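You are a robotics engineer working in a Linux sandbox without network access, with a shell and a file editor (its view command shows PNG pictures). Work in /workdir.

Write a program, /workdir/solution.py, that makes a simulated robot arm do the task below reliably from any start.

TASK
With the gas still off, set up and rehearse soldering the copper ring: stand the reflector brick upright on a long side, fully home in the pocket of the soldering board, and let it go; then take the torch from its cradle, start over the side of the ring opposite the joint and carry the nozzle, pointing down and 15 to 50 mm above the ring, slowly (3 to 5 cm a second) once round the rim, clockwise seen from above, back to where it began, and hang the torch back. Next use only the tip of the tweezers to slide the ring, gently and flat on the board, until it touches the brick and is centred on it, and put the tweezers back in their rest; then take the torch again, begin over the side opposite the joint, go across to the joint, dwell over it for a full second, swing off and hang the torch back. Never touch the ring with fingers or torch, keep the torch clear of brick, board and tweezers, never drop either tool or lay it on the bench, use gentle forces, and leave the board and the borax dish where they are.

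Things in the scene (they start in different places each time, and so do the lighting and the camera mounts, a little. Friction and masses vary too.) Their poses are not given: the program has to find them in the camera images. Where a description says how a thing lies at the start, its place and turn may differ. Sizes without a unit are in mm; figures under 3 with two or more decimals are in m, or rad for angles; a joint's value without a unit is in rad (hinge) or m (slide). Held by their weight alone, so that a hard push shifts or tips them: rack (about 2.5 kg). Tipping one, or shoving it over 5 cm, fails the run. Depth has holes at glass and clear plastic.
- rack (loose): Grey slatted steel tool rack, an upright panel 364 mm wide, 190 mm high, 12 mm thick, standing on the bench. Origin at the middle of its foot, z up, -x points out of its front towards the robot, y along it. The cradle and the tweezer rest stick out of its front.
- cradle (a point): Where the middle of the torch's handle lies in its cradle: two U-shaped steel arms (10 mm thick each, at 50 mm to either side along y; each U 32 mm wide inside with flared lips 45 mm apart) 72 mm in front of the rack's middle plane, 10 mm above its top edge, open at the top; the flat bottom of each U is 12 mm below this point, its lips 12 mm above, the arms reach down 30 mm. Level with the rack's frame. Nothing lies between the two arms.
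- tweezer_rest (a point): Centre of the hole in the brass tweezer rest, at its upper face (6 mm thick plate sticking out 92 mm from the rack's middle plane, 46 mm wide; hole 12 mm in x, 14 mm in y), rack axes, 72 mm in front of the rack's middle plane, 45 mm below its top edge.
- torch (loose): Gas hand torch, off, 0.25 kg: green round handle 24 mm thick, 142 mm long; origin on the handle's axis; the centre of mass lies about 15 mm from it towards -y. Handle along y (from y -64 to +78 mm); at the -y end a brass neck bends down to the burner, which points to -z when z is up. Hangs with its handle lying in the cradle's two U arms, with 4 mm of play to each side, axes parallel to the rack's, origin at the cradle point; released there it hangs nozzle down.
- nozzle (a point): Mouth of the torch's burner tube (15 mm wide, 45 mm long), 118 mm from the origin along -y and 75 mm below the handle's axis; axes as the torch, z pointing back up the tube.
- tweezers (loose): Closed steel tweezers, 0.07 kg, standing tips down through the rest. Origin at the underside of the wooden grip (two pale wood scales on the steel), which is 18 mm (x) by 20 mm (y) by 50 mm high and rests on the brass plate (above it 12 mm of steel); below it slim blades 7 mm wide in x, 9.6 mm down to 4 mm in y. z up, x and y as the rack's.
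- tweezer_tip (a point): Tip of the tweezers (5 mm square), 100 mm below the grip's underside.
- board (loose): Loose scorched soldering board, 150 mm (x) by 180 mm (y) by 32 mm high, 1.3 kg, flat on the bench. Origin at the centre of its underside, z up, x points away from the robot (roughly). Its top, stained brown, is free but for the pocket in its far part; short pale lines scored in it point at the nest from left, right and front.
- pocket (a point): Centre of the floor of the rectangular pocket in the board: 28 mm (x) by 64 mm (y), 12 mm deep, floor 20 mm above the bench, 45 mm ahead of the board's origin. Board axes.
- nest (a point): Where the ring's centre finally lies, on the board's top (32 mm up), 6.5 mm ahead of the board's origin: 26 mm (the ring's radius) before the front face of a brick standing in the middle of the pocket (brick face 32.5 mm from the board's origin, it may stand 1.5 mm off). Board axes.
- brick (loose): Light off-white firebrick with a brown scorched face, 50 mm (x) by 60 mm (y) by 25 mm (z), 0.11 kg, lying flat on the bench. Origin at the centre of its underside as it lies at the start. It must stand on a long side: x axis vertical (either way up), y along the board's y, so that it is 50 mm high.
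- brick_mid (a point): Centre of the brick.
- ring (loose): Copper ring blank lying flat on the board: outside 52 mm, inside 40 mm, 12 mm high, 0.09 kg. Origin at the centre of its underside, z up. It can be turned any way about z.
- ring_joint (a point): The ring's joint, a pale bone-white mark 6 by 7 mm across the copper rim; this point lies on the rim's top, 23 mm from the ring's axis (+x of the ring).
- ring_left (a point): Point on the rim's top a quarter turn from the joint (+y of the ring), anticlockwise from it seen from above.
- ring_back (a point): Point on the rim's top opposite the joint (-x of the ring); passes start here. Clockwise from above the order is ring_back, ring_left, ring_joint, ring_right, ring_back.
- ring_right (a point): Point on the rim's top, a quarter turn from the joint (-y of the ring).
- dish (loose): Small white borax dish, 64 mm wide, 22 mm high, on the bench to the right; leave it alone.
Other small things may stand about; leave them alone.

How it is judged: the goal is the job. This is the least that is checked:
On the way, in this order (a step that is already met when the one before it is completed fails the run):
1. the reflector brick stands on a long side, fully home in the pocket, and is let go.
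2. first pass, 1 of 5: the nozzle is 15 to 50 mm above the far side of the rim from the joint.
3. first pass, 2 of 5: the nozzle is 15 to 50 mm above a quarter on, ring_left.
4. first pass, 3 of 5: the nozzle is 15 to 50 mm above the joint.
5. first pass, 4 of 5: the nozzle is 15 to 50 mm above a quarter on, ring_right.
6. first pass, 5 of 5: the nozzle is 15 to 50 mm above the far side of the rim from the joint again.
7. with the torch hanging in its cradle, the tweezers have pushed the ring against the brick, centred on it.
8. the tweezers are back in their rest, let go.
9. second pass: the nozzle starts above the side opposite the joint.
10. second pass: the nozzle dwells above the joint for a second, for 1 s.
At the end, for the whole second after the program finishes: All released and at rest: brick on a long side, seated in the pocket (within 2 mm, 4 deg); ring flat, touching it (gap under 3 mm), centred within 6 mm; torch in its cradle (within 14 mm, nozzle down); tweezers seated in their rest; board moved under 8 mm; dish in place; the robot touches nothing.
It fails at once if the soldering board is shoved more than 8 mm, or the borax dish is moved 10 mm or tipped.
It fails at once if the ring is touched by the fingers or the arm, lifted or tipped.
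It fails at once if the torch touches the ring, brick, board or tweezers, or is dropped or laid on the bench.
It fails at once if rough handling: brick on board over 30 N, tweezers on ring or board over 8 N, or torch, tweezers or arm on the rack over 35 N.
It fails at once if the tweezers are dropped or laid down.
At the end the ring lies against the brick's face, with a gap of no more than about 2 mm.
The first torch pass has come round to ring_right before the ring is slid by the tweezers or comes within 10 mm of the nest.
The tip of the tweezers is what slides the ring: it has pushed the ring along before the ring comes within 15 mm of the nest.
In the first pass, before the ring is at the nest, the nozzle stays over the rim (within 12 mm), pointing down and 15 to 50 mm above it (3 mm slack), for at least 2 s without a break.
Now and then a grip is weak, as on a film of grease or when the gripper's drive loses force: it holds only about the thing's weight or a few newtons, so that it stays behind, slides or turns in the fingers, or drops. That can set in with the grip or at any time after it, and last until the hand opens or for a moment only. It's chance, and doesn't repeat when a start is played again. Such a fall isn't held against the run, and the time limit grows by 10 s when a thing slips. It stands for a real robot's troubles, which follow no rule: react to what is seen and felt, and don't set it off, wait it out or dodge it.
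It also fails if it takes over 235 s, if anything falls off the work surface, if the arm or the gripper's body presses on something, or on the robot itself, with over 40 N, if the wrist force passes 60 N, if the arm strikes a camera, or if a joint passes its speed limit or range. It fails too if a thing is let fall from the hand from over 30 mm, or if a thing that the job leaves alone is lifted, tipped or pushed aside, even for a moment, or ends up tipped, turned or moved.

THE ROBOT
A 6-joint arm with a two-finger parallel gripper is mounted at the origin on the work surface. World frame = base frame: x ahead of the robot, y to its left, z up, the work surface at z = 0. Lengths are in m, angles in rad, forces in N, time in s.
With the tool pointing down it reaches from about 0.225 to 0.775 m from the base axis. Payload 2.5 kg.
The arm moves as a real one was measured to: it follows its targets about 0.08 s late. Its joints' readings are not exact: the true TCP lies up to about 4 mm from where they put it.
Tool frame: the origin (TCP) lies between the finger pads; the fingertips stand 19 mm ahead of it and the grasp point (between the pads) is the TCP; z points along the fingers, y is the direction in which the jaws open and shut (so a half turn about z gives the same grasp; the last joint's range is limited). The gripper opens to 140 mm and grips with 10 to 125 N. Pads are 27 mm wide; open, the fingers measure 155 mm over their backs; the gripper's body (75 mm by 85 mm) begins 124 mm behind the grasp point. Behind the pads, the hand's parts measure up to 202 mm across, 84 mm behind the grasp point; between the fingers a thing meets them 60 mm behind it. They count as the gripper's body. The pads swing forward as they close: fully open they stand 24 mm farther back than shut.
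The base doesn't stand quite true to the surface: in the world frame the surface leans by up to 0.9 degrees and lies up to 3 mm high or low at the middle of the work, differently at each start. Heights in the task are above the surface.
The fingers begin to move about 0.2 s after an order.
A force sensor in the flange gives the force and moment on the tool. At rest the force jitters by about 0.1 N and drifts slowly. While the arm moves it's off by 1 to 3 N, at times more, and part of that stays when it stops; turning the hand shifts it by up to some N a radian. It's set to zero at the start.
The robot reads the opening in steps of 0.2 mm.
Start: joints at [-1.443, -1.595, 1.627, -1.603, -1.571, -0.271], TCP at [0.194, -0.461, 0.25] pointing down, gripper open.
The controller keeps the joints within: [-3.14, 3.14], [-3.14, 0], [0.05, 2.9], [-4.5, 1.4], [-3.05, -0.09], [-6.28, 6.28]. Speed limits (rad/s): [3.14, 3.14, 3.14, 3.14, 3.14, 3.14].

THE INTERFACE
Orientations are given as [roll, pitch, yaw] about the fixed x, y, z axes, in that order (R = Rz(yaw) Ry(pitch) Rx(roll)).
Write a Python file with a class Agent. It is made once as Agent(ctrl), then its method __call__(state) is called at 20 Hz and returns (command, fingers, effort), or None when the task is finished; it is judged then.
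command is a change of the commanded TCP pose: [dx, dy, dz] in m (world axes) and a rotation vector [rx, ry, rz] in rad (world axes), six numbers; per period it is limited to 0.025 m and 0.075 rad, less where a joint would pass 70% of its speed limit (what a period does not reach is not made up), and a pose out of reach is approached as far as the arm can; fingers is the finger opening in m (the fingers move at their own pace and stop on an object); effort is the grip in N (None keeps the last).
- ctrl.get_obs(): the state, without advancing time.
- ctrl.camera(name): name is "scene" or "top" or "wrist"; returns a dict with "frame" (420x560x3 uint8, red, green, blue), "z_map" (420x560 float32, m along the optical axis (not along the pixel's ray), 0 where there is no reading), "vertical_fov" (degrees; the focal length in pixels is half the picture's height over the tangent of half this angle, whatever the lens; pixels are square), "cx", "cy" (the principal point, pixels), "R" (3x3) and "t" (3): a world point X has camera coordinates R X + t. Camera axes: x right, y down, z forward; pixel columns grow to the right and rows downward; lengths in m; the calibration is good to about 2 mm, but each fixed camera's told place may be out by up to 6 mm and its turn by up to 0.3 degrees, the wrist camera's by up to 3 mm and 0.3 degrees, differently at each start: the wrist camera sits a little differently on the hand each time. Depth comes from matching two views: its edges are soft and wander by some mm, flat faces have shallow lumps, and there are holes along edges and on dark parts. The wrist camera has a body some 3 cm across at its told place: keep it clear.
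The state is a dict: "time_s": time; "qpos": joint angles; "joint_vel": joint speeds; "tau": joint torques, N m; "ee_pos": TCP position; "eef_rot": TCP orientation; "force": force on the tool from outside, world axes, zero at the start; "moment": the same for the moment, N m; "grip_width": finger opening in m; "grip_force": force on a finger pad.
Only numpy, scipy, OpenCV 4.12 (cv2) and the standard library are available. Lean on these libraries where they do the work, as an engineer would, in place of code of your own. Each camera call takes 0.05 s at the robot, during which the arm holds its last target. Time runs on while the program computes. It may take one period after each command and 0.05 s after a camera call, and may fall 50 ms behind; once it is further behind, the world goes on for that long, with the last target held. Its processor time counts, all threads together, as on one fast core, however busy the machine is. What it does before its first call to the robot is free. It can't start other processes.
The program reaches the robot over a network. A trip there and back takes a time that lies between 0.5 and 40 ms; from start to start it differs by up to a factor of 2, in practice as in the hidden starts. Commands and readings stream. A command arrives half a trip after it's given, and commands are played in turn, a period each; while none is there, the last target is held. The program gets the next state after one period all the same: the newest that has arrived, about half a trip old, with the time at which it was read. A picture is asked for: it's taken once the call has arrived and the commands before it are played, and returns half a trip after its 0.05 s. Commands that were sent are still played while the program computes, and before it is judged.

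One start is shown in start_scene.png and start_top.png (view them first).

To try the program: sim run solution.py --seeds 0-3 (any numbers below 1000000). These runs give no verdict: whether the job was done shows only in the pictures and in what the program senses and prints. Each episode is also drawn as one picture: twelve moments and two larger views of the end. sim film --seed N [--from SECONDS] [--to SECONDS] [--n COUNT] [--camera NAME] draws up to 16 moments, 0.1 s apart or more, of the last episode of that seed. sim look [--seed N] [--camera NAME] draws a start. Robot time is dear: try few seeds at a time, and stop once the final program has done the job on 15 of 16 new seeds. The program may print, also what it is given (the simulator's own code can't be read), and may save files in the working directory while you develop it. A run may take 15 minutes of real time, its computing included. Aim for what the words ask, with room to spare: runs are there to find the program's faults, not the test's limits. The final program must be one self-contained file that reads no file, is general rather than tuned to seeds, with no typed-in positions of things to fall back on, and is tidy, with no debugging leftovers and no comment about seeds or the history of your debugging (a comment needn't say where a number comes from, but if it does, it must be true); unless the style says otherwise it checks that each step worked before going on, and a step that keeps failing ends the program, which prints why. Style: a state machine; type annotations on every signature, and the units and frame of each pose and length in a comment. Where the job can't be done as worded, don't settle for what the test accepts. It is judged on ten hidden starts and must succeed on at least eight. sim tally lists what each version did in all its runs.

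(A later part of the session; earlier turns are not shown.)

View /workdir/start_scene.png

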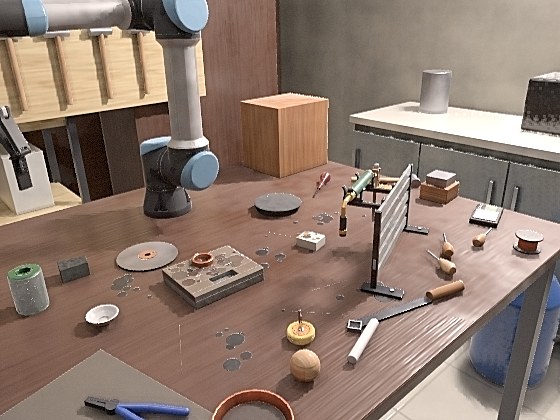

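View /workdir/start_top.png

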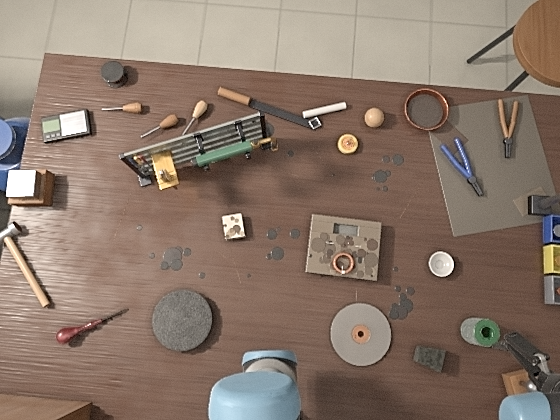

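```bash
cd /workdir; cat > sv.py <<'E'
import pickle,sys,viz
from solution import *
def load(i,k):
    x=pickle.load(open('data/shot_%s_%d.pkl'%(i,k),'rb'));sh=x['shot']
    if x['name']!='wrist': return x,View(sh,camera_pose(sh))
    h=camera_pose(sh)@inv(x['mount']);v=View(sh,h@shift(*-x['err'])@x['mount']);v.leave_out(hand_shape(x['st']['grip_width']),h,.002);return x,v
def d(P): return np.r_[P[:3,3]*1e3,np.degrees(Rotation.from_matrix(P[:3,:3]).as_euler('xyz'))].round(1)
SH=dict(brick=BRICK,torch=TORCH,tweezers=TWEEZERS)
E
python3 - <<'E'
from sv import *
r=[]
for k,(a,b,c,e),z in((12,(40,240,200,330),4),(27,(150,260,150,300),5),(7,(120,330,150,350),3)):
    x,v=load(28087,k);r.append([viz.up(viz.rgb(x['shot'])[a:b,c:e],z),viz.up(viz.hm(x['shot'],0.02,.2 if k==12 else .08)[a:b,c:e],z)])
x,v=load(28087,36);r[0].append(viz.up(viz.rgb(x['shot'])[150:300,200:330],5))
cv2.imwrite('m.png',viz.grid(r))
P=[];C=[]
for k in (9,10,12,13,14,15,16,79,82,83,84):
    x,v=load(28087,k);T=x['hand']@shift(-.0153,0,-.0076)@turn(z=-np.pi/2)@DOWN if x['held'] else x['rack']@CRADLE@shift(z=.001)
    m=v.solid;Q=apply(inv(T),v.points[m]);n=TORCH.near(Q,.012)&(Q[:,1]<-.055);P.append(Q[n]);C.append(viz.rgb(x['shot'])[m][n])
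P=np.vstack(P);C=np.vstack(C)
cv2.imwrite('m2.png',viz.grid([[viz.scatter(P,C,1,0,((-140,-50),(-30,30)),s=7),viz.scatter(P,C,1,2,((-140,-50),(-90,30)),s=7),viz.scatter(P[P[:,1]<-.1],C[P[:,1]<-.1],0,2,((-30,30),(-90,30)),s=7)]]))
E
```

View /workdir/m.png

View /workdir/m2.png

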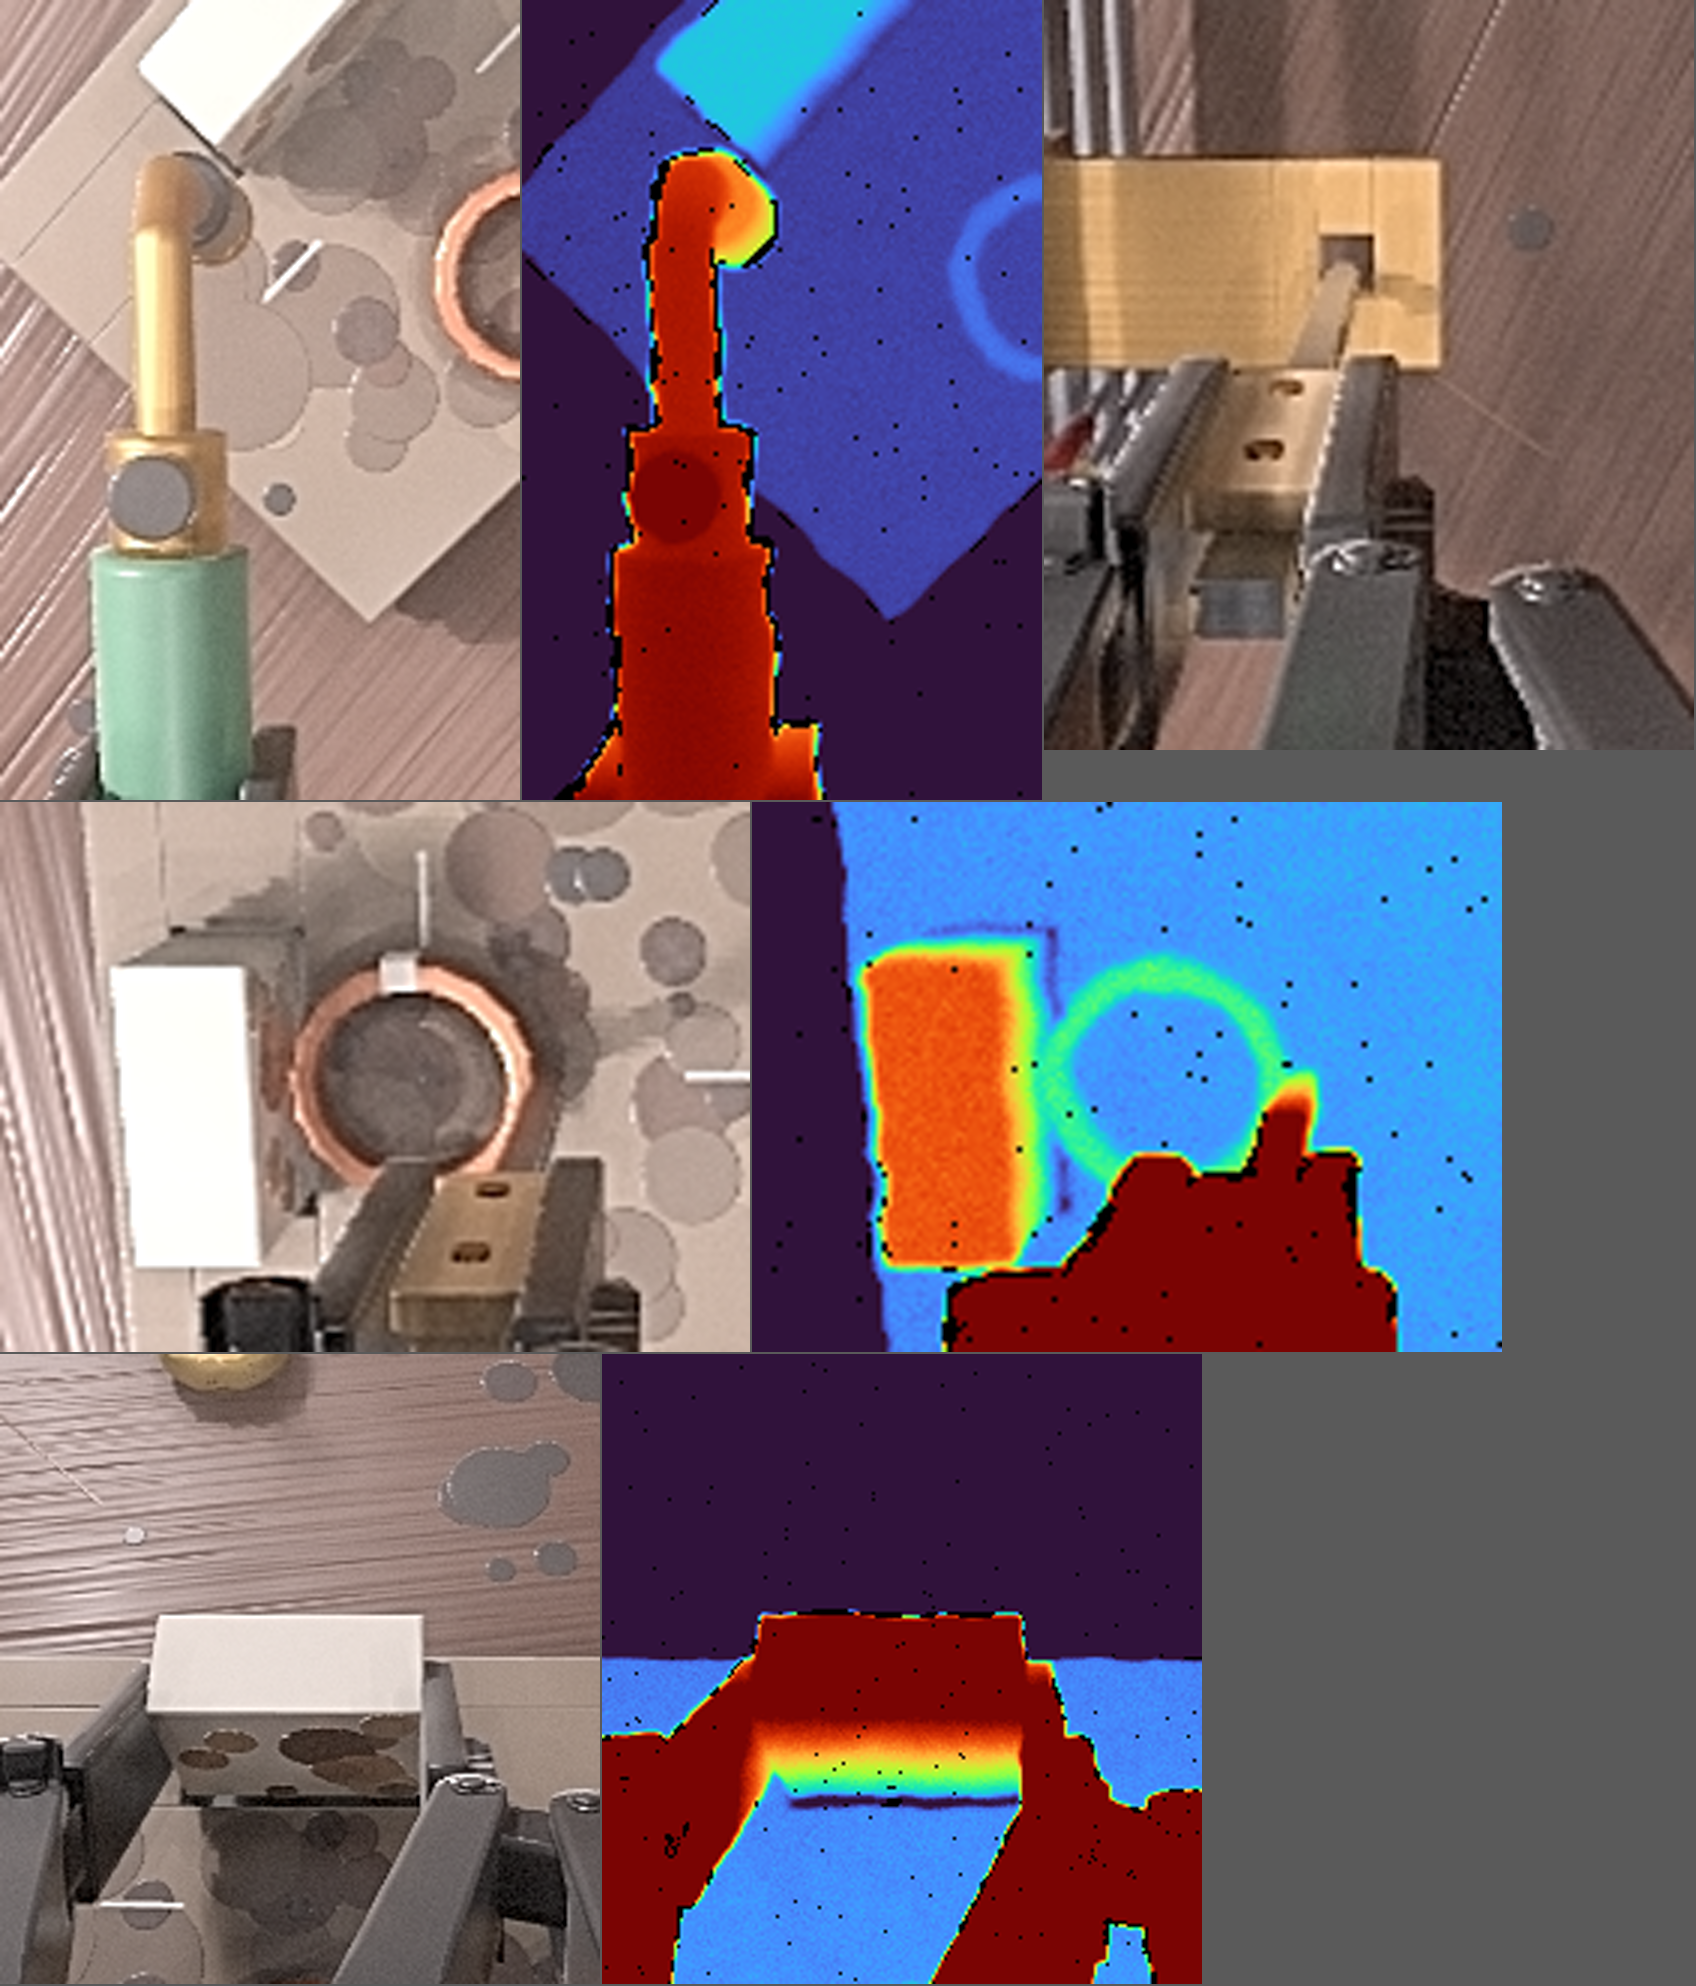

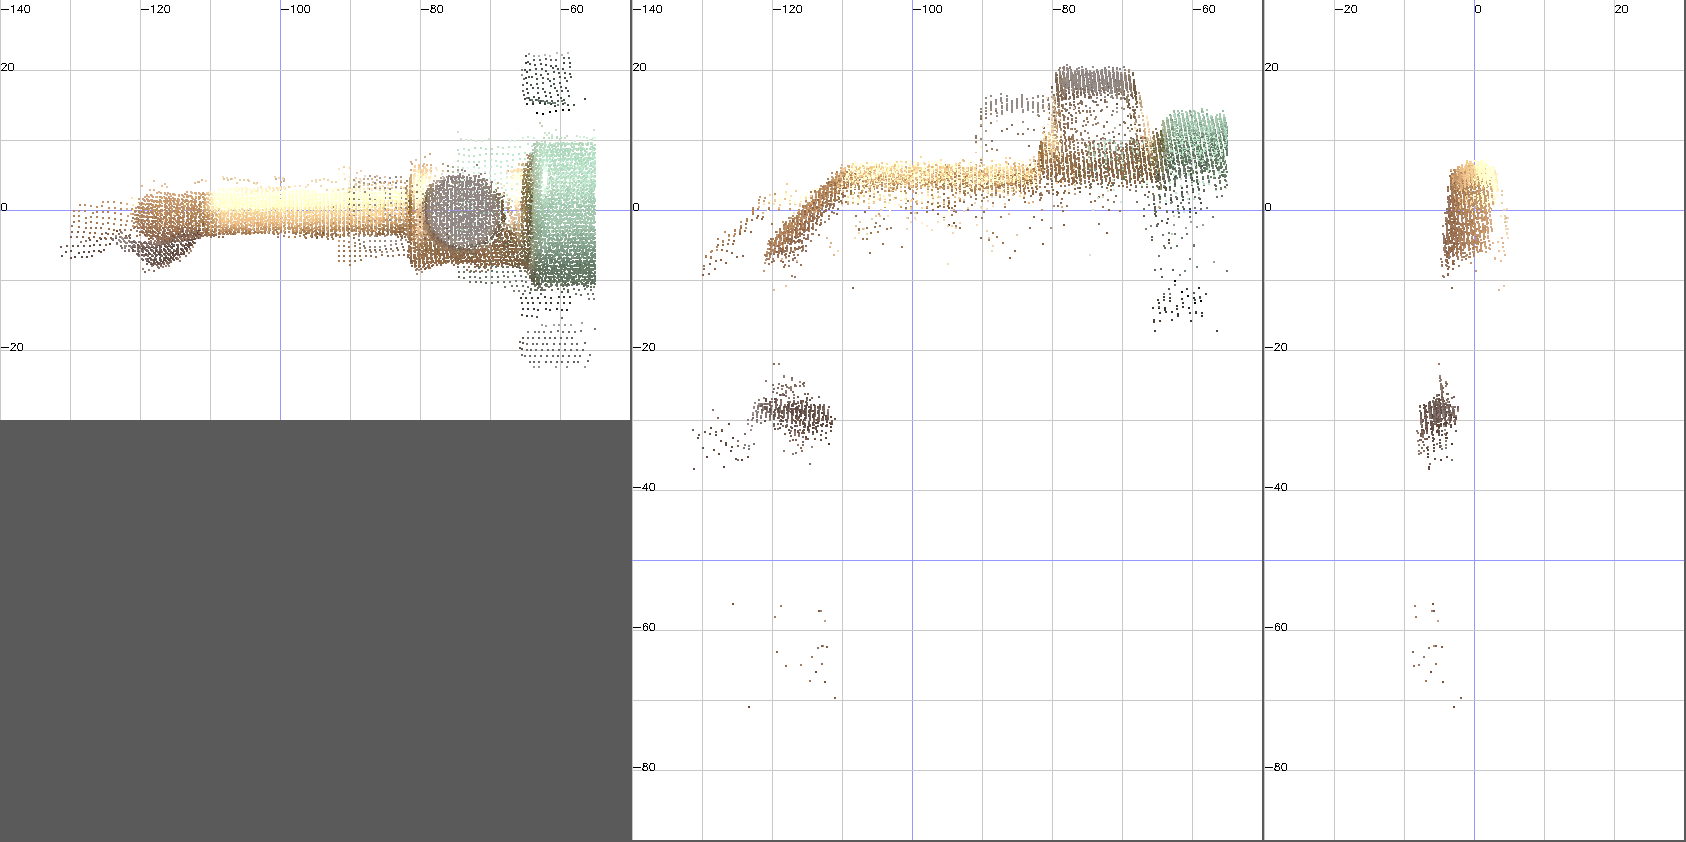

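```bash
cd /workdir; python3 - <<'E'
s=open('p1.py').read()
def rep(a,b):
    global s
    assert s.count(a)==1,(s.count(a),a)
    s=s.replace(a,b)
rep('''  # boxes whose edges show in a colour picture
''','''  # boxes whose edges show in a colour picture
    circles: Sequence[tuple[Triple, float]] = ()  # such edges round the z axis: centre, radius
''')
rep('''"""Points along the creases (m) and the edge's direction at each."""''','''"""Points along the creases and circles (m), and the edge's direction at each."""''')
rep('''        return np.reshape(points, (-1, 3)), np.reshape(directions''','''        for (centre, radius), angle in itertools.product(self.circles, np.arange(0, 6.2, 0.2)):
            points.append(centre + radius * heading(angle))
            directions.append(heading(angle + np.pi / 2))
        return np.reshape(points, (-1, 3)), np.reshape(directions''')
rep('''(0, -0.074, 0.019), 0.0065),''','''(0, -0.074, 0.018), 0.006),''')
rep('''                    ((0, -0.112, 0), (0, -0.082, 0), 0.005),  # neck
                    ((0, -0.111, 0), (0, -0.118, -0.030), 0.005),  # bend
                    ((0, -0.118, -0.030), (0, -0.118, -0.075), 0.0075)])  # burner
''','''                    ((0, -0.110, 0), (0, -0.082, 0), 0.0048),  # neck
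                    ((0, -0.108, 0.001), (0, -0.119, -0.010), 0.0048),  # bend
                    ((0, -0.118, -0.008), (0, -0.118, -0.030), 0.0048),
                    ((0, -0.118, -0.030), (0, -0.118, -0.075), 0.0075)],  # burner
              circles=[((0, -0.074, 0.018), 0.006), ((0, -0.118, -0.030), 0.0075)])
''')
rep('''RIM_TOP = BOARD_TOP + 0.012  # board frame
''','''RIM_TOP = BOARD_TOP + 0.012  # board frame
RING = Shape(rods=[((0, 0, -0.012), (0, 0, 0), RING_RADIUS)])  # origin level with the rim
''')
rep("(BOARD, BRICK, RACK,","(BOARD, BRICK, RING, RACK,")
open('p1.py','w').write(s)
E
sh mk.sh; python3 - <<'E'
from sv import *
for free in ((0,2,3,4),(0,1,2,3,4)):
  for k in (10,11,12,13,14,15,80,81,82,83,84,85):
    x,v=load(28087,k);h=x['hand'];p=v.fit(TORCH,h@x['in_hand'],free,h);print(k,d(inv(h)@p),round(v.agreement(TORCH,p),2))
E
```

```text
10 [-15.3  -0.   -8.  179.6  -1.2 -90. ] 0.97
11 [-15.3  -0.   -7.5 179.6  -1.4 -90. ] 0.96
12 [-15.5  -0.   -7.7 179.7  -1.2 -90. ] 0.96
13 [-15.5  -0.   -7.7 179.7  -0.9 -90. ] 0.97
14 [-15.5  -0.   -7.7 179.7  -1.  -90. ] 0.95
15 [-15.3  -0.   -7.4 179.6  -1.2 -90. ] 0.96
80 [-15.2   0.   -7.9 179.6  -2.  -90. ] 0.96
81 [-15.3  -0.   -7.4 179.6  -1.5 -90. ] 0.97
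82 [-15.5   0.   -7.6 179.8  -0.6 -90. ] 0.97
83 [-15.4  -0.   -7.6 179.6  -0.9 -90. ] 0.97
84 [-15.4  -0.   -7.6 179.7  -0.9 -90. ] 0.97
85 [-15.2  -0.   -7.4 179.7  -1.1 -90. ] 0.97
10 [-15.2  -0.3  -7.9 179.6  -1.3 -90. ] 0.97
11 [-15.3  -0.1  -7.5 179.6  -1.4 -90. ] 0.97
12 [-15.5  -0.1  -7.6 179.6  -1.2 -90. ] 0.96
13 [-15.5  -0.1  -7.7 179.7  -1.  -90. ] 0.97
14 [-15.5  -0.1  -7.7 179.7  -1.2 -90. ] 0.95
15 [-15.3  -0.   -7.4 179.6  -1.2 -90. ] 0.96
80 [-15.2  -0.3  -7.9 179.5  -1.4 -90. ] 0.97
81 [-15.3  -0.1  -7.4 179.6  -1.3 -90. ] 0.97
82 [-15.5  -0.   -7.6 179.8  -0.6 -90. ] 0.96
83 [-15.4  -0.1  -7.5 179.6  -1.1 -90. ] 0.97
84 [-15.4  -0.1  -7.5 179.6  -1.1 -90. ] 0.98
85 [-15.2  -0.1  -7.3 179.7  -1.2 -90. ] 0.97
```

```bash
cd /workdir; python3 - <<'E'
def rep(a,b):
    global s
    assert s.count(a)==1,(s.count(a),a)
    s=s.replace(a,b)
def between(a,b,new):
    global s
    assert s.count(a)==1,(s.count(a),a)
    i=s.index(a);j=s.index(b,i);s=s[:i]+new+s[j:]
s=open('p1.py').read()
rep("from scipy.spatial import cKDTree\n","from scipy.spatial import KDTree\n")
rep('''class Slipped(Trouble):
    """The held thing has moved in the fingers."""


class Lost(Trouble):
    """The thing is neither in the fingers nor where it was thought to be."""


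''','')
between("    def leave_out(","    def project(",'''    def keep(self, wanted: Array) -> None:
        """Cut the cloud down to the points in this mask."""
        self.solid[self.solid] = wanted
        self.cloud = self.cloud[wanted]

    def leave_out(self, shape: Shape, pose: Pose, reach: float) -> None:
        """Drop from the cloud what lies within `reach` (m) of the shape at this world pose."""
        self.keep(~shape.near(apply(inv(pose), self.cloud), reach))

''')
between("    def best_fit(","    def blobs(",'''    def best_fit(self, shape: Shape, guesses: Sequence[Pose], free: Sequence[int] = range(6),
                 axes: Pose | None = None) -> Pose:
        """Fit from the likeliest of many rough world poses; keep what explains most points."""
        origins = KDTree([guess[:3, 3] for guess in guesses])
        reach = np.abs(shape.bounds).max() + 0.04
        cloud = self.cloud[origins.query(self.cloud, distance_upper_bound=reach)[0] < reach]
        cloud = cloud[::len(cloud) // 3000 + 1]

        def merit(pose: Pose, slack: float) -> float:
            local = apply(inv(pose), cloud)
            explained = np.sum(shape.distance(local[shape.near(local, slack)]) > -slack)
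            return explained * (self.agreement(shape, pose) + 0.2) ** 2

        likely = sorted(guesses, key=lambda guess: -merit(guess, 0.006))[:6]
        rough = [self.fit(shape, guess, free, axes, (0.016, 0.008, 0.004)) for guess in likely]
        return self.fit(shape, max(rough, key=lambda pose: merit(pose, 0.002)), free, axes)

''')
rep("Generator, Iterable, Sequence","Generator, Sequence")
rep('''def find_ring(''','''def find_fallen(view: View, shape: Shape, lies: Sequence[Pose], home: Pose) -> Pose | None:
    """World pose of a shape among the view's points, lying in one of these ways or at `home`."""
    guesses = [home]
    for blob in view.blobs(view.solid)[:3]:
        points = view.points[blob]
        for lie, yaw in itertools.product(lies, np.radians(np.arange(0, 360, 20))):
            skin = apply(turn(z=yaw) @ lie, shape.skin)
            x, y, _ = points.mean(axis=0) - skin.mean(axis=0)
            z = np.percentile(points[:, 2], 90) - np.percentile(skin[:, 2], 95)
            guesses.append(shift(x, y, z) @ turn(z=yaw) @ lie)
    pose = view.best_fit(shape, guesses)
    explained = shape.near(apply(inv(pose), view.cloud), 0.003).sum()
    return pose if explained > 80 and view.agreement(shape, pose) > 0.6 else None


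def find_ring(''')
rep('''def wrist_shape(''','''def lowest_fingertip(hand: Pose, opening: float) -> float:
    """The least z (m) of the fingertips' corners, in the frame in which `hand` is given."""
    corners = itertools.product((-PAD_HALF, PAD_HALF), (-opening / 2 - 0.008, opening / 2 + 0.008),
                                (fingertip(opening),))
    return float(apply(hand, list(corners))[:, 2].min())


def wrist_shape(''')
open('p1.py','w').write(s)

s=open('p2.py').read()
between("@dataclass\nclass Thing","def raised(",'''@dataclass(eq=False)
class Thing:
    """Something the hand carries."""

    name: str
    shape: Shape
    grasps: Callable[[Pose], list[Pose]]  # hand poses in the thing's frame, from its world pose
    lies: Sequence[Pose]  # the turns in which it can come to rest on a level surface
    width: float  # between the pads, m
    opening: float  # of the jaws on the way in and out, m
    effort: float  # N
    play: Sequence[int]  # the hand frame freedoms in which it can slip between the pads
    pose: Pose = field(default_factory=shift)  # world frame, where last seen or let go
    home: bool = False  # in its pocket, cradle or rest
    lost: bool = False


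# The hand in the brick's frame: slanted over a long edge, so that a quarter turn stands it up.
OVER_EDGE = shift(0.012, 0, 0.0125) @ turn(y=np.pi / 4) @ DOWN


def brick_grasps(pose: Pose) -> list[Pose]:
    """Over any of the four long edges, however the brick lies."""
    return [flip @ OVER_EDGE for flip in BRICK_FLIPS]


def torch_grasps(pose: Pose) -> list[Pose]:
    """From above at the balance point, the camera over the neck; shallow unless it hangs."""
    up = pose[2, :3]
    depth = 0.008 if pose[2, 3] > 0.15 else -0.0105  # of the TCP past the handle's axis, m
    return [turn(y=np.arctan2(up[0], up[2])) @ shift(0, TORCH_BALANCE, -depth)
            @ turn(z=-np.pi / 2) @ DOWN]


def tweezer_grasps(pose: Pose) -> list[Pose]:
    """Down the grip if they stand; slanted towards the tip, to stand them up, if they lie."""
    if pose[2, 2] > 0.8:
        return [shift(z=0.027) @ turn(z=-np.pi / 2) @ DOWN]
    return [turn(z=quarter * np.pi / 2) @ shift(0.017, 0, 0.036) @ turn(y=np.pi / 4) @ DOWN
            for quarter in range(4)]


''')
rep("    SEAT_BRICK = auto()\n","    SEAT_BRICK = auto()\n    LAY_BRICK = auto()\n")
rep("            State.SEAT_BRICK: self.seat_brick,\n","            State.SEAT_BRICK: self.seat_brick,\n            State.LAY_BRICK: self.lay_brick,\n")
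rep("TORCH_SPEED = ","FIRM = 90.0  # N: the grip once a thing has begun to slip\nSTANDOFF = 0.07  # m along the fingers, from where the hand looks before and after a grasp\nTORCH_SPEED = ")
between("        self.park = self.bench =","        self.circled =",'''        self.bench = self.board = self.rack = np.eye(4)  # world poses
        self.ring = np.zeros(3)  # centre of its rim in the board frame, m
        self.clutter = np.zeros((0, 3))  # world points on the things that are left alone, m
        self.brick_spot = np.eye(4)  # the brick's world pose as it lay at the start
        on_side = [turn(y=np.pi / 2), turn(x=np.pi / 2)]
        self.brick = Thing("brick", BRICK, brick_grasps, [np.eye(4), *on_side],
                           width=0.059, opening=0.088, effort=30, play=(0, 2, 4))
        self.torch = Thing("torch", TORCH, torch_grasps, [turn(y=roll) for roll in (-1.5, 0, 1.5)],
                           width=0.022, opening=0.050, effort=50, play=(0, 2, 3, 4), home=True)
        self.tweezers = Thing("tweezers", TWEEZERS, tweezer_grasps, on_side,
                              width=0.018, opening=0.046, effort=40, play=(0, 2, 4), home=True)
        self.things = (self.brick, self.torch, self.tweezers)
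        self.held: Thing | None = None
        self.held_width = 0.0  # the opening at which the fingers hold it, m
        self.in_hand = np.eye(4)  # the held thing's pose in the hand frame
        self.as_gripped = np.eye(4)  # the same, just after the fingers closed
''')
rep('''        self.park = self.measured()
        self.coords = to_coords(self.park, 0.0)
''','''        self.coords = to_coords(self.measured(), 0.0)
''')
rep("    SURVEY = auto()\n","    SURVEY = auto()\n    INSPECT_BOARD = auto()\n")
rep("            State.SURVEY: self.survey,\n","            State.SURVEY: self.survey,\n            State.INSPECT_BOARD: self.inspect_board,\n")
rep("if state is not State.SURVEY:","if state not in (State.SURVEY, State.INSPECT_BOARD):")
between("    def survey(","    def take_torch(",'''    def survey(self) -> Steps[State]:
        """Calibrate the wrist camera on the fingers and find everything roughly from above."""
        yield from self.wait(0.1)
        shot = self.ctrl.camera("wrist")
        self.mount = inv(self.measured()) @ camera_pose(shot)
        self.mount_error = camera_error(View(shot, self.mount), np.eye(4))
        shot = self.ctrl.camera("top")
        view = View(shot, camera_pose(shot))
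        self.bench = find_bench(view)
        self.board = find_slab(view, self.bench, BOARD_SIZE, 0.025, 0, "board")
        self.brick.pose = (find_slab(view, self.bench, 2 * BRICK_HALF, 0.014, 1.2, "brick")
                           @ shift(z=BRICK_HALF[2]))
        self.rack = find_rack(view, self.bench)
        self.torch.pose, self.tweezers.pose = self.rack @ CRADLE, self.rack @ REST
        self.leave_out_known(view, 0.018)
        self.clutter = thin(view.cloud[apply(inv(self.bench), view.cloud)[:, 2] < 0.2], 0.008)
        return State.INSPECT_BOARD

    def inspect_board(self) -> Steps[State]:
        """See board and ring from close by, and take the top camera's offset out of the rest."""
        rough = self.board
        yield from self.travel(rough @ shift(-0.04, 0, 0.15) @ DOWN)
        view = self.look()
        self.bench = find_bench(view)
        self.board = find_slab(view, self.bench, BOARD_SIZE, 0.025, 0, "board")
        self.see_board(view)
        self.ring = find_ring(view, self.board)
        offset = shift(*(self.board - rough)[:3, 3])
        self.rack, self.clutter = offset @ self.rack, apply(offset, self.clutter)
        for thing in self.things:
            thing.pose = offset @ thing.pose
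        self.brick_spot = self.brick.pose
        return self.next_job()

    def take_brick(self) -> Steps[State]:
        yield from self.take(self.brick)
        return State.SEAT_BRICK

    def seat_brick(self) -> Steps[State]:
        """Line the brick up over the pocket by sight, lower it by feel, let go and look."""
        def hand_at(height: float) -> Pose:
            """The hand's world pose with the brick this far (m) over its seat."""
            return self.board @ shift(z=height) @ SEAT @ inv(self.in_hand)

        def awkward() -> bool:
            """Whether the brick has slipped so that the hand would foul the board."""
            hand = inv(self.board) @ hand_at(0)
            return lowest_fingertip(hand, self.held_width) < BOARD_TOP + 0.001 or hand[2, 2] > -0.5

        self.check_hold(self.look())
        if awkward():
            return State.LAY_BRICK
        yield from self.travel(hand_at(0.045))
        for height in (0.022, 0.0145, 0.0145):
            view = self.look()
            self.check_hold(view)
            if awkward():
                return State.LAY_BRICK
            self.see_board(view)
            yield from self.move(hand_at(height), speed=0.04)
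        yield from self.touch(hand_at(-0.003), 0.006, 4.0)
        yield from self.put_away(self.brick)
        return self.next_job()

    def lay_brick(self) -> Steps[State]:
        """Set the brick down where it first lay, on whichever face suits the hand."""
        self.check_hold(self.look())
        poses = [shift(z=k % 2 * (BRICK_HALF[0] - BRICK_HALF[2])) @ self.brick_spot
                 @ turn(z=half * np.pi) @ turn(y=k * np.pi / 2) for k in range(4) for half in (0, 1)]
        hands = [pose @ inv(self.in_hand) for pose in poses]
        self.brick.pose = self.brick_spot
        hands = [hand for hand in hands
                 if lowest_fingertip(inv(self.bench) @ hand, self.held_width) > 0.001]
        goal = self.roomiest(hands, self.brick)
        yield from self.travel(raised(goal, 0.03))
        yield from self.move(raised(goal, 0.008), speed=0.04)
        yield from self.touch(raised(goal, -0.005), 0.008, 4.0)
        yield from self.let_go()
        return self.next_job()

''')
between("    def circle_rim(","    def hang_torch(",'''    def circle_rim(self) -> Steps[State]:
        """First pass: once round the rim, clockwise, from and to the side opposite the joint."""
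        joint = yield from self.sight_ring()
        angles = joint + np.pi - np.linspace(0, 2 * np.pi, 73)
        path = [self.nozzle_over(self.ring + RIM_RADIUS * heading(angle)) for angle in angles]
        yield from self.start_pass(path[0])
        yield from self.move(*path, speed=TORCH_SPEED, easing=0.2)
        yield from self.end_pass(path[-1])
        self.circled = True
        return State.HANG_TORCH

    def cross_to_joint(self) -> Steps[State]:
        """Second pass: from the side opposite the joint across to it, dwell, and swing off."""
        joint = yield from self.sight_ring()
        gap, off_centre, _ = self.nest() - self.ring
        if gap > 0.002 or abs(off_centre) > 0.005:
            self.ring_placed = False
            raise Trouble("the ring no longer lies against the middle of the brick")
        start, end = (self.nozzle_over(self.ring + side * RIM_RADIUS * heading(joint))
                      for side in (-1, 1))
        yield from self.start_pass(start)
        yield from self.move(end, speed=TORCH_SPEED, easing=0.2)
        yield from self.wait(1.3)
        yield from self.end_pass(end)
        self.dwelt = True
        return State.HANG_TORCH

''')
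between("    def push_ring(","    def choose_grasp(",'''    def push_ring(self) -> Steps[State]:
        """Slide the ring to the brick in short strokes, aiming each from a fresh picture."""
        yield from self.travel(self.tip_over(self.ring - (0.034, 0, 0), 0.05))
        pressed = False
        for _ in range(12):
            self.see_work(self.look())
            to_go = self.nest() - self.ring
            if pressed and to_go[0] < 0.0015 and abs(to_go[1]) < 0.003:
                self.ring_placed = True
                return State.REST_TWEEZERS
            if abs(to_go[1]) < 0.002 and to_go[0] < 0.005:
                to_go[:2] = max(to_go[0], 0.0003), 0
            length = norm(to_go)
            pressed = length < 0.005
            stroke = length + 0.0003 if pressed else min(0.012, length - 0.003)
            yield from self.stroke(to_go / length, stroke, 0.005 if pressed else 0.012)
        raise Trouble("the ring does not get to the brick")

    def rest_tweezers(self) -> Steps[State]:
        """Thread the blades through the hole, lower the grip onto the plate, let go and look."""
        def hand_at(height: float) -> Pose:
            """The hand's world pose with the tweezers upright, this far (m) over their rest."""
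            return self.rack @ shift(z=height) @ REST @ turn(z=yaw) @ inv(self.in_hand)

        self.check_hold(self.look())
        if apply(inv(self.board) @ self.hand() @ self.in_hand, TIP[:3, 3])[2] < RIM_TOP + 0.02:
            yield from self.move(raised(self.hand(), 0.03), speed=0.05, easing=0.2)
        towards_wrist, towards_camera = -self.in_hand[2, :3], self.in_hand[0, :3]
        if towards_wrist[2] < 0.94:  # a slanted hand must lean away from the rack
            yaw = np.pi - bearing(towards_wrist)
        else:
            yaw = -np.pi / 2 - bearing(towards_camera)
        yield from self.travel(hand_at(0.125))
        for height in (0.106, 0.104):
            view = self.look()
            self.check_hold(view)
            self.see_rack(view)
            yield from self.move(hand_at(height), speed=0.04)
        if ((yield from self.touch(hand_at(0.090), 0.012, 4.0))
                or (yield from self.touch(hand_at(0.005), 0.045, 7.0))):
            yield from self.move(hand_at(0.125), speed=NEAR_SPEED)
            raise Trouble("the blades caught on the rest")
        yield from self.touch(hand_at(-0.003), 0.006, 4.0)
        yield from self.put_away(self.tweezers)
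        return self.next_job()

    def search(self) -> Steps[State]:
        """Look down from high over the place where a thing was lost, and find how it lies."""
        thing = next(thing for thing in self.things if thing.lost)
        self.dwelt = False  # the fall may have moved the ring; the second pass checks on it
        spot = thing.pose[:3, 3]
        for yaw in (0, -np.pi / 2, np.pi / 2):
            vantage = spot - 0.07 * heading(yaw)
            x, y, _ = np.clip(norm(vantage[:2]), 0.36, 0.6) * heading(bearing(vantage))
            yield from self.travel(shift(x, y, 0.3) @ turn(z=yaw) @ DOWN)
            self.opening = FULL_OPENING
            yield from self.wait(0.8)
            view = self.look()
            self.bench = find_bench(view)
            self.leave_out_known(view, 0.006)
            view.keep(KDTree(self.clutter).query(view.cloud, distance_upper_bound=0.012)[0] > 0.012)
            pose = find_fallen(view, thing.shape, thing.lies, self.home_of(thing))
            if pose is not None:
                thing.pose, thing.lost = pose, False
                thing.home = self.is_home(thing)
                return self.next_job()
        raise Trouble(f"the {thing.name} cannot be found")

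    # ------------------------------------------------------------------------ parts of a state

    def take(self, thing: Thing) -> Steps[bool]:
        """Grasp a thing and lift it clear. Returns whether it came from its proper place."""
        yield from self.approach(thing)
        start, was_home = self.hand(), thing.home
        up = (self.rack if was_home else self.bench)[:3, 2]
        try:
            yield from self.grip(thing)
            yield from self.move(shift(*0.008 * up) @ start, speed=0.03, easing=0.2)
            self.check_hold(self.look(), strict=True)
        except Trouble:
            if not thing.lost:
                yield from self.touch(start, 0.015, 6.0)
                yield from self.let_go(thing)
                thing.home = was_home
            raise
        height = 0.12 if thing is self.tweezers and was_home else 0.05
        yield from self.move(shift(*height * up) @ start, speed=0.1)
        return was_home

    def approach(self, thing: Thing) -> Steps[None]:
        """Look at a thing from just short of the grasp, then put the open fingers round it."""
        self.opening, self.effort = thing.opening, thing.effort
        for _ in range(3):
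            expected = thing.pose
            goal = self.roomiest([expected @ grasp for grasp in thing.grasps(expected)], thing)
            yield from self.travel(goal @ shift(z=-STANDOFF))
            view = self.look()
            if thing.home:
                self.see_rack(view)
            self.locate(thing, view)
            distance, angle = apart(expected, thing.pose)
            if distance < 0.025 and angle < 0.3:
                break
        else:
            raise Trouble(f"the {thing.name} cannot be pinned down")
        goal = min((thing.pose @ grasp for grasp in thing.grasps(thing.pose)),
                   key=lambda hand: apart(hand, goal)[1])
        yield from self.move(goal @ shift(z=-0.045), goal @ shift(z=-0.008), speed=NEAR_SPEED)
        if (yield from self.touch(goal, 0.02, 5.0)):
            yield from self.move(self.hand() @ shift(z=-0.002), speed=0.02, easing=0.1)

    def grip(self, thing: Thing) -> Steps[None]:
        """Close the fingers on a thing, check the grip and note how the thing sits in it."""
        yield from self.set_jaws(thing.width - 0.005)
        self.opening = 0.0
        yield from self.wait(0.5)
        width, force = self.state["grip_width"], self.state["grip_force"]
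        if abs(width - thing.width) > 0.005 or force < thing.effort / 3:
            raise Trouble(f"poor grip on the {thing.name}: {width * 1000:.0f} mm, {force:.0f} N")
        self.held, self.held_width, thing.home = thing, width, False
        self.in_hand = inv(self.hand()) @ thing.pose
        if thing is self.brick:
            self.in_hand = min((self.in_hand @ flip for flip in BRICK_FLIPS),
                               key=lambda pose: apart(pose, inv(OVER_EDGE))[1])
        self.as_gripped = self.in_hand
        self.check_hold(self.look())
        self.as_gripped = self.in_hand

''')
between("    def choose_grasp(","    def nozzle_over(",'''    def roomiest(self, goals: Sequence[Pose], thing: Thing) -> Pose:
        """Of these world poses for the hand at a thing, the one with most room to come and go."""
        obstacles = self.obstacles(thing)

        def room(goal: Pose) -> float:
            back = goal @ shift(z=-STANDOFF)
            ways = [goal, back, *[raised(back, height) for height in (0.05, 0.1, 0.15)]]
            gaps = [self.clearance(way, obstacles) for way in ways]
            return np.mean(gaps) + 5 * min(*gaps, 0.012) - 0.05 * goal[2, 2]

        scored = [(room(goal), goal) for goal in goals if goal[2, 2] < -0.4]
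        if not any(np.isfinite(score) for score, _ in scored):
            raise Trouble(f"the hand has no way to get at the {thing.name}")
        return max(scored, key=lambda entry: entry[0])[1]

    def let_go(self, thing: Thing) -> Steps[None]:
        """Open the jaws gently and back straight off."""
        if self.held:
            thing.pose, self.held = self.hand() @ self.in_hand, None
        self.opening = self.state["grip_width"]
        yield from self.set_jaws(thing.opening)
        yield from self.move(self.hand() @ shift(z=-STANDOFF), speed=0.12)

    def put_away(self, thing: Thing) -> Steps[None]:
        """Let go of the held thing if it is down in its place, and see that it stays there."""
        self.check_hold(self.look())
        short = (self.hand() @ self.in_hand - self.home_of(thing))[2, 3]
        if short > 0.005:
            yield from self.move(raised(self.hand(), 0.02), speed=0.05)
            raise Trouble(f"the {thing.name} stopped {short * 1000:.0f} mm too high")
        yield from self.let_go(thing)
        thing.home = True
        self.locate(thing, self.look())
        if not thing.home:
            raise Trouble(f"the {thing.name} did not settle in place")

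''')
between("    def sight_ring(","    def start_pass(",'''    def sight_ring(self) -> Steps[float]:
        """With the torch in hand, find the ring and its joint's bearing (rad, board frame)."""
        yield from self.travel(raised(self.nozzle_over(self.ring + (0.02, 0.025, 0)), 0.035))
        view = self.look()
        self.see_work(view)
        return find_joint(view, self.board, self.ring)

''')
between("    def lift_tip(","    # -----",'''    def tip_over(self, spot: Array, height: float) -> Pose:
        """The hand's world pose with the tip this high (m) over a spot in the board frame."""
        return self.board @ shift(*spot[:2], BOARD_TOP + height) @ inv(self.in_hand @ TIP)

    def stroke(self, way: Array, length: float, speed: float) -> Steps[None]:
        """Push the ring `length` (m) along `way` (board frame) at `speed` (m/s), and ease off."""
        contact = self.ring - (RING_RADIUS + TIP_HALF * np.abs(way).sum()) * way
        tip = apply(inv(self.board) @ self.hand() @ self.in_hand, TIP[:3, 3])
        if norm(tip - np.r_[contact[:2], BOARD_TOP + TIP_HEIGHT]) > 0.01:
            behind = contact - 0.005 * way
            yield from self.move(self.tip_over(tip, max(0.025, tip[2] - BOARD_TOP)),
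                                 self.tip_over(behind, 0.025), self.tip_over(behind, 0.016),
                                 speed=0.05, easing=0.2)
            if (yield from self.touch(self.tip_over(behind, TIP_HEIGHT), 0.01, 3.0)):
                raise Trouble("the tip met something on its way down")
        else:
            yield from self.move(self.tip_over(contact - 0.0015 * way, TIP_HEIGHT), speed=0.02,
                                 easing=0.1)
        yield from self.touch(self.tip_over(contact + length * way, TIP_HEIGHT), speed, 3.0)
        yield from self.move(shift(*self.board[:3, :3] @ way * -0.003) @ self.hand(), speed=0.02,
                             easing=0.1)

''')
between("    def look_from_above(","    def see_board(","")
between("    def see_board(","    def see_rack(",'''    def see_board(self, view: View) -> None:
        """Correct the board's world pose from a close picture."""
        pose = view.fit(BOARD, self.board)
        if view.agreement(BOARD, pose) < 0.7:
            raise Trouble("the board is not where it was")
        self.board = pose

    def see_work(self, view: View) -> None:
        """With a tool over the board: check the hold and the brick, and find the ring."""
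        self.check_hold(view, strict=True)
        self.locate(self.brick, view)
        if not self.brick.home:
            raise Trouble("the brick no longer stands in the pocket")
        view.leave_out(BRICK, self.brick.pose, 0.003)
        self.ring = find_ring(view, self.board)

''')
rep('''        if view.agreement(RACK, pose) < 0.7:''','''        if view.agreement(RACK, pose) < 0.5:''')
between("    def locate(","    def known_shapes(",'''    def is_home(self, thing: Thing) -> bool:
        """Whether the thing's last seen pose is the one in which it belongs."""
        pose = inv(self.home_of(thing)) @ thing.pose
        if thing is self.brick:
            angle = min(apart(pose, flip)[1] for flip in BRICK_FLIPS)
            return norm(pose[:3, 3]) < 0.004 and abs(pose[0, 3]) < 0.002 and angle < 0.07
        return norm(pose[:3, 3]) < 0.01 and abs(pose[2, 3]) < 0.005 and pose[2, 2] > 0.9

    def locate(self, thing: Thing, view: View) -> None:
        """Correct the world pose of a thing that is not in hand, and note whether it is home."""
        if thing.home:
            (self.see_board if thing is self.brick else self.see_rack)(view)
        if thing.home and thing is self.torch:
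            pose = view.fit(TORCH, self.home_of(thing), (0, 1, 2))
        elif thing.home and thing is self.tweezers:
            pose = self.home_of(thing)
        else:
            pose = view.fit(thing.shape, thing.pose, gates=(0.016, 0.008, 0.004, 0.003))
        if view.agreement(thing.shape, pose) < 0.8 and not thing.home:
            turned = [turn(z=yaw) for yaw in np.radians(np.arange(0, 360, 30))]
            pose = view.best_fit(thing.shape, [pose, *[thing.pose @ way for way in turned]])
        if view.agreement(thing.shape, pose) < 0.5:
            thing.lost, thing.home = True, False
            raise Trouble(f"the {thing.name} is not where it was")
        thing.pose = pose
        thing.home = self.is_home(thing)

    def check_hold(self, view: View, strict: bool = False) -> None:
        """Measure the held thing's pose in the hand; if `strict`, a slip is a failure."""
        thing, hand = self.held, self.hand()
        pose = view.fit(thing.shape, hand @ self.in_hand, thing.play, hand)
        if view.agreement(thing.shape, pose) < 0.8:
            slips = itertools.product((0, -0.015, 0.015), (0, 0.01, 0.02, 0.035),
                                      np.radians(np.arange(-75, 76, 15)))
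            guesses = [hand @ shift(x, 0, z) @ turn(y=angle) @ self.in_hand for x, z, angle in slips]
            pose = view.best_fit(thing.shape, [pose, *guesses], thing.play, hand)
        if view.agreement(thing.shape, pose) < 0.4:
            raise Trouble(f"the {thing.name} cannot be made out in the fingers")
        self.in_hand = inv(hand) @ pose
        view.leave_out(thing.shape, pose, 0.004)
        distance, angle = apart(self.in_hand, self.as_gripped)
        if distance > 0.004 or angle > 0.09:
            self.effort = FIRM
            if strict:
                raise Trouble(f"the {thing.name} slipped {distance * 1000:.0f} mm, {angle:.2f} rad")

    def leave_out_known(self, view: View, reach: float) -> None:
        """Cut the cloud down to what stands on the bench, over `reach` (m) from known things."""
        view.keep(apply(inv(self.bench), view.cloud)[:, 2] > 0.008 + reach / 6)
        for shape, pose in self.known_shapes(None):
            view.leave_out(shape, pose, reach)

''')
rep('''"""Shapes and world poses of board, rack and the other things lying in known places."""
        return [(BOARD, self.board), (RACK, self.rack),''','''"""Shapes and world poses of all that lies in a known place, but for `skip`."""
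        return [(BOARD, self.board), (RING, self.board @ shift(*self.ring)), (RACK, self.rack),''')
between("        if self.held and self.state[\"grip_width\"]","    def wait(",'''        thing, width = self.held, self.state["grip_width"]
        if thing and self.state["grip_force"] < thing.effort / 2:
            self.effort = FIRM
        if thing and width < 0.003:
            thing.pose, thing.lost, self.held = self.hand() @ self.in_hand, True, None
            raise Trouble(f"the {thing.name} slid out of the fingers")

''')
rep("self.check_hold(self.look())\n        self.as_gripped = self.in_hand\n\n    def roomiest","self.check_hold(self.look())\n        self.as_gripped = self.in_hand\n\n    def roomiest")
rep('''            view = self.look()
            if thing.home:
                self.see_rack(view)
            self.locate(thing, view)
''','''            self.locate(thing, self.look())
''')
rep("yield from self.let_go()\n","yield from self.let_go(self.brick)\n")
rep("        self.brick.pose = self.brick_spot\n","")
rep("hand_at(-0.002), 0.006, 4.0)\n        yield from self.put_away(self.torch)","hand_at(-0.003), 0.006, 4.0)\n        yield from self.put_away(self.torch)")
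open('p2.py','w').write(s)
s=open('p1.py').read()
rep("import dataclass\n","import dataclass, field\n")
rep("POCKET_DEPTH = 0.012\n","BOARD_SIZE = (0.15, 0.18, BOARD_TOP)\nPOCKET_DEPTH = 0.012\n")
open('p1.py','w').write(s)
s=open('devtail.py').read()
rep("'survey take_brick","'survey inspect_board take_brick")
rep("(s.log,","(s.log,")
open('devtail.py','w').write(s)
E
cat > sum.sh <<'E'
for f in $(ls -t data/run_*.txt | head -$1 | tac); do echo "== $f"; grep -E '>>>>|!!!!' $f | awk '{printf "%s %s; ", $1, ($3=="!!!!"?$0:$4)}'; echo; grep -E ' ring ' $f | tail -2;  grep -E 'locate brick' $f | tail -1; grep touch $f | awk '{if($8>m)m=$8}END{print "max touch",m}'; for t in 'hold brick' 'hold torch' 'hold tweezers' 'locate brick' 'locate torch' 'locate tweezers' 'board' 'rack'; do grep " $t .* ag " $f | sed 's/.* ag //' | sort -n | head -1 | awk '{printf "%s ",$1}'; done; echo; done
E
rm data/shot_*; sh mk.sh; sim run dev.py --seeds 2-5; sh sum.sh 4
```

```text
seed 2: ran (197.38 s, 2.47 s of it while the program computed)
  peaks (forces smoothed over 0.04 s; joint_speed as a share of its limit): {'wrist_N': 5.58, 'joint_speed': 0.41}
  printed:
    id 51361
    89.4 s, CROSS_TO_JOINT: the brick no longer stands in the pocket
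    105.2 s, TAKE_BRICK: poor grip on the brick: 60 mm, 8 N
    115.7 s, CROSS_TO_JOINT: the brick no longer stands in the pocket
    149.3 s, CROSS_TO_JOINT: the brick no longer stands in the pocket
    Done at 195.7 s.
seed 3: ran (196.83 s, 2.53 s of it while the program computed)
  peaks (forces smoothed over 0.04 s; joint_speed as a share of its limit): {'wrist_N': 5.59, 'joint_speed': 0.4}
  printed:
    id 4679
    92.8 s, CROSS_TO_JOINT: the brick no longer stands in the pocket
    126.8 s, CROSS_TO_JOINT: the brick no longer stands in the pocket
    160.9 s, CROSS_TO_JOINT: the brick no longer stands in the pocket
    195.0 s, CROSS_TO_JOINT: the brick no longer stands in the pocket
    Giving up: CROSS_TO_JOINT has failed 4 times.
seed 4: ran (193.22 s, 2.5 s of it while the program computed)
  peaks (forces smoothed over 0.04 s; joint_speed as a share of its limit): {'wrist_N': 5.08, 'joint_speed': 0.38}
  printed:
    id 40434
    90.7 s, CROSS_TO_JOINT: the brick no longer stands in the pocket
    124.3 s, CROSS_TO_JOINT: the brick no longer stands in the pocket
    158.0 s, CROSS_TO_JOINT: the brick no longer stands in the pocket
    191.5 s, CROSS_TO_JOINT: the brick no longer stands in the pocket
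    Giving up: CROSS_TO_JOINT has failed 4 times.
seed 5: ran (200.73 s, 3.17 s of it while the program computed)
  peaks (forces smoothed over 0.04 s; joint_speed as a share of its limit): {'wrist_N': 5.74, 'joint_speed': 0.44}
  printed:
    id 46
    94.6 s, CROSS_TO_JOINT: the brick no longer stands in the pocket
    129.5 s, CROSS_TO_JOINT: the brick no longer stands in the pocket
    164.2 s, CROSS_TO_JOINT: the brick no longer stands in the pocket
    199.1 s, CROSS_TO_JOINT: the torch slipped 8 mm, 0.01 rad
    Giving up: CROSS_TO_JOINT has failed 4 times.
seed 2 drawn, picture: /workdir/pics/film_15_2.png
seed 3 drawn, picture: /workdir/pics/film_15_3.png
seed 4 drawn, picture: /workdir/pics/film_15_4.png
seed 5 drawn, picture: /workdir/pics/film_15_5.png
4 run
== data/run_4679.txt
0.0 survey; 0.1 inspect_board; 3.1 take_brick; 12.0 seat_brick; 22.9 take_torch; 31.6 circle_rim; 40.5 hang_torch; 47.4 take_tweezers; 54.7 push_ring; 71.1 rest_tweezers; 84.2 take_torch; 90.8 cross_to_joint; 92.8 92.8 #38 !!!! the brick no longer stands in the pocket; 92.8 hang_torch; 99.5 take_brick; 108.2 seat_brick; 116.2 take_torch; 124.9 cross_to_joint; 126.8 126.8 #55 !!!! the brick no longer stands in the pocket; 126.8 hang_torch; 133.6 take_brick; 142.2 seat_brick; 150.2 take_torch; 159.0 cross_to_joint; 160.9 160.9 #72 !!!! the brick no longer stands in the pocket; 160.9 hang_torch; 167.6 take_brick; 176.3 seat_brick; 184.3 take_torch; 193.0 cross_to_joint; 195.0 195.0 #89 !!!! the brick no longer stands in the pocket; 
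68.7 #28 ring [ 2.8  1.8 44. ] togo [ 3.6 -1.2]
71.1 #29 ring [ 5.7  1.7 44. ] togo [ 0.7 -1.3]
195.0 #89 locate brick 589.6 -126.0 39.9 10.2 -85.5 11.2 False ag 0.95
max touch 6.2
0.96 0.97 0.84 0.95 0.97 0.81 0.92 0.96 
== data/run_51361.txt
0.0 survey; 0.1 inspect_board; 3.2 take_brick; 11.5 seat_brick; 22.4 take_torch; 31.0 circle_rim; 39.6 hang_torch; 46.2 take_tweezers; 53.5 push_ring; 67.8 rest_tweezers; 80.9 take_torch; 87.5 cross_to_joint; 89.4 89.4 #37 !!!! the brick no longer stands in the pocket; 89.4 hang_torch; 96.0 take_brick; 105.2 105.2 #42 !!!! poor grip on the brick: 60 mm, 8 N; 105.2 take_torch; 113.8 cross_to_joint; 115.7 115.7 #46 !!!! the brick no longer stands in the pocket; 115.7 hang_torch; 122.2 take_brick; 130.8 seat_brick; 138.8 take_torch; 147.4 cross_to_joint; 149.3 149.3 #63 !!!! the brick no longer stands in the pocket; 149.3 hang_torch; 155.8 take_brick; 164.4 seat_brick; 172.4 take_torch; 181.1 cross_to_joint; 188.5 hang_torch; 
67.8 #28 ring [ 4.8  2.2 44. ] togo [ 0.9 -2.2]
183.0 #80 ring [ 4.8  2.9 44. ] togo [-0.2 -2.7]
183.0 #80 locate brick -0.2 0.2 1.9 -0.0 3.4 -0.4 True ag 0.96
max touch 6.1
0.95 0.97 0.86 0.96 0.95 0.81 0.92 0.91 
== data/run_46.txt
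0.0 survey; 0.1 inspect_board; 3.0 take_brick; 11.9 seat_brick; 22.9 take_torch; 31.4 circle_rim; 40.6 hang_torch; 47.8 take_tweezers; 55.1 push_ring; 71.9 rest_tweezers; 85.5 take_torch; 92.2 cross_to_joint; 94.6 94.6 #38 !!!! the brick no longer stands in the pocket; 94.6 hang_torch; 101.8 take_brick; 110.2 seat_brick; 118.4 take_torch; 127.1 cross_to_joint; 129.5 129.5 #55 !!!! the brick no longer stands in the pocket; 129.5 hang_torch; 136.8 take_brick; 145.2 seat_brick; 153.3 take_torch; 161.8 cross_to_joint; 164.2 164.2 #72 !!!! the brick no longer stands in the pocket; 164.2 hang_torch; 171.4 take_brick; 179.9 seat_brick; 188.0 take_torch; 196.7 cross_to_joint; 199.1 199.1 #89 !!!! the torch slipped 8 mm, 0.01 rad; 
69.5 #28 ring [ 1.8  0.4 44. ] togo [ 4.2 -0.6]
71.9 #29 ring [ 5.4  0.2 44. ] togo [ 0.4 -0.2]
188.0 #85 locate brick -0.5 -0.2 0.1 -0.1 0.5 0.0 True ag 0.97
max touch 6.6
0.96 0.96 0.90 0.95 0.96 0.71 0.90 0.93 
== data/run_40434.txt
0.0 survey; 0.1 inspect_board; 3.3 take_brick; 11.8 seat_brick; 22.8 take_torch; 31.1 circle_rim; 40.4 hang_torch; 47.2 take_tweezers; 54.7 push_ring; 69.0 rest_tweezers; 82.1 take_torch; 88.7 cross_to_joint; 90.7 90.7 #37 !!!! the brick no longer stands in the pocket; 90.7 hang_torch; 97.5 take_brick; 105.9 seat_brick; 114.0 take_torch; 122.3 cross_to_joint; 124.3 124.3 #54 !!!! the brick no longer stands in the pocket; 124.3 hang_torch; 131.2 take_brick; 139.5 seat_brick; 147.5 take_torch; 156.0 cross_to_joint; 158.0 158.0 #71 !!!! the brick no longer stands in the pocket; 158.0 hang_torch; 164.8 take_brick; 173.1 seat_brick; 181.2 take_torch; 189.5 cross_to_joint; 191.5 191.5 #88 !!!! the brick no longer stands in the pocket; 
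66.6 #27 ring [ 2.7  2.6 44. ] togo [ 3.6 -2.4]
69.0 #28 ring [ 5.1  0.8 44. ] togo [ 1.1 -0.5]
191.5 #88 locate brick 577.7 -117.0 46.3 -6.7 -85.2 3.4 False ag 0.96
max touch 6.5
0.95 0.96 0.91 0.95 0.96 0.85 0.92 0.93
```

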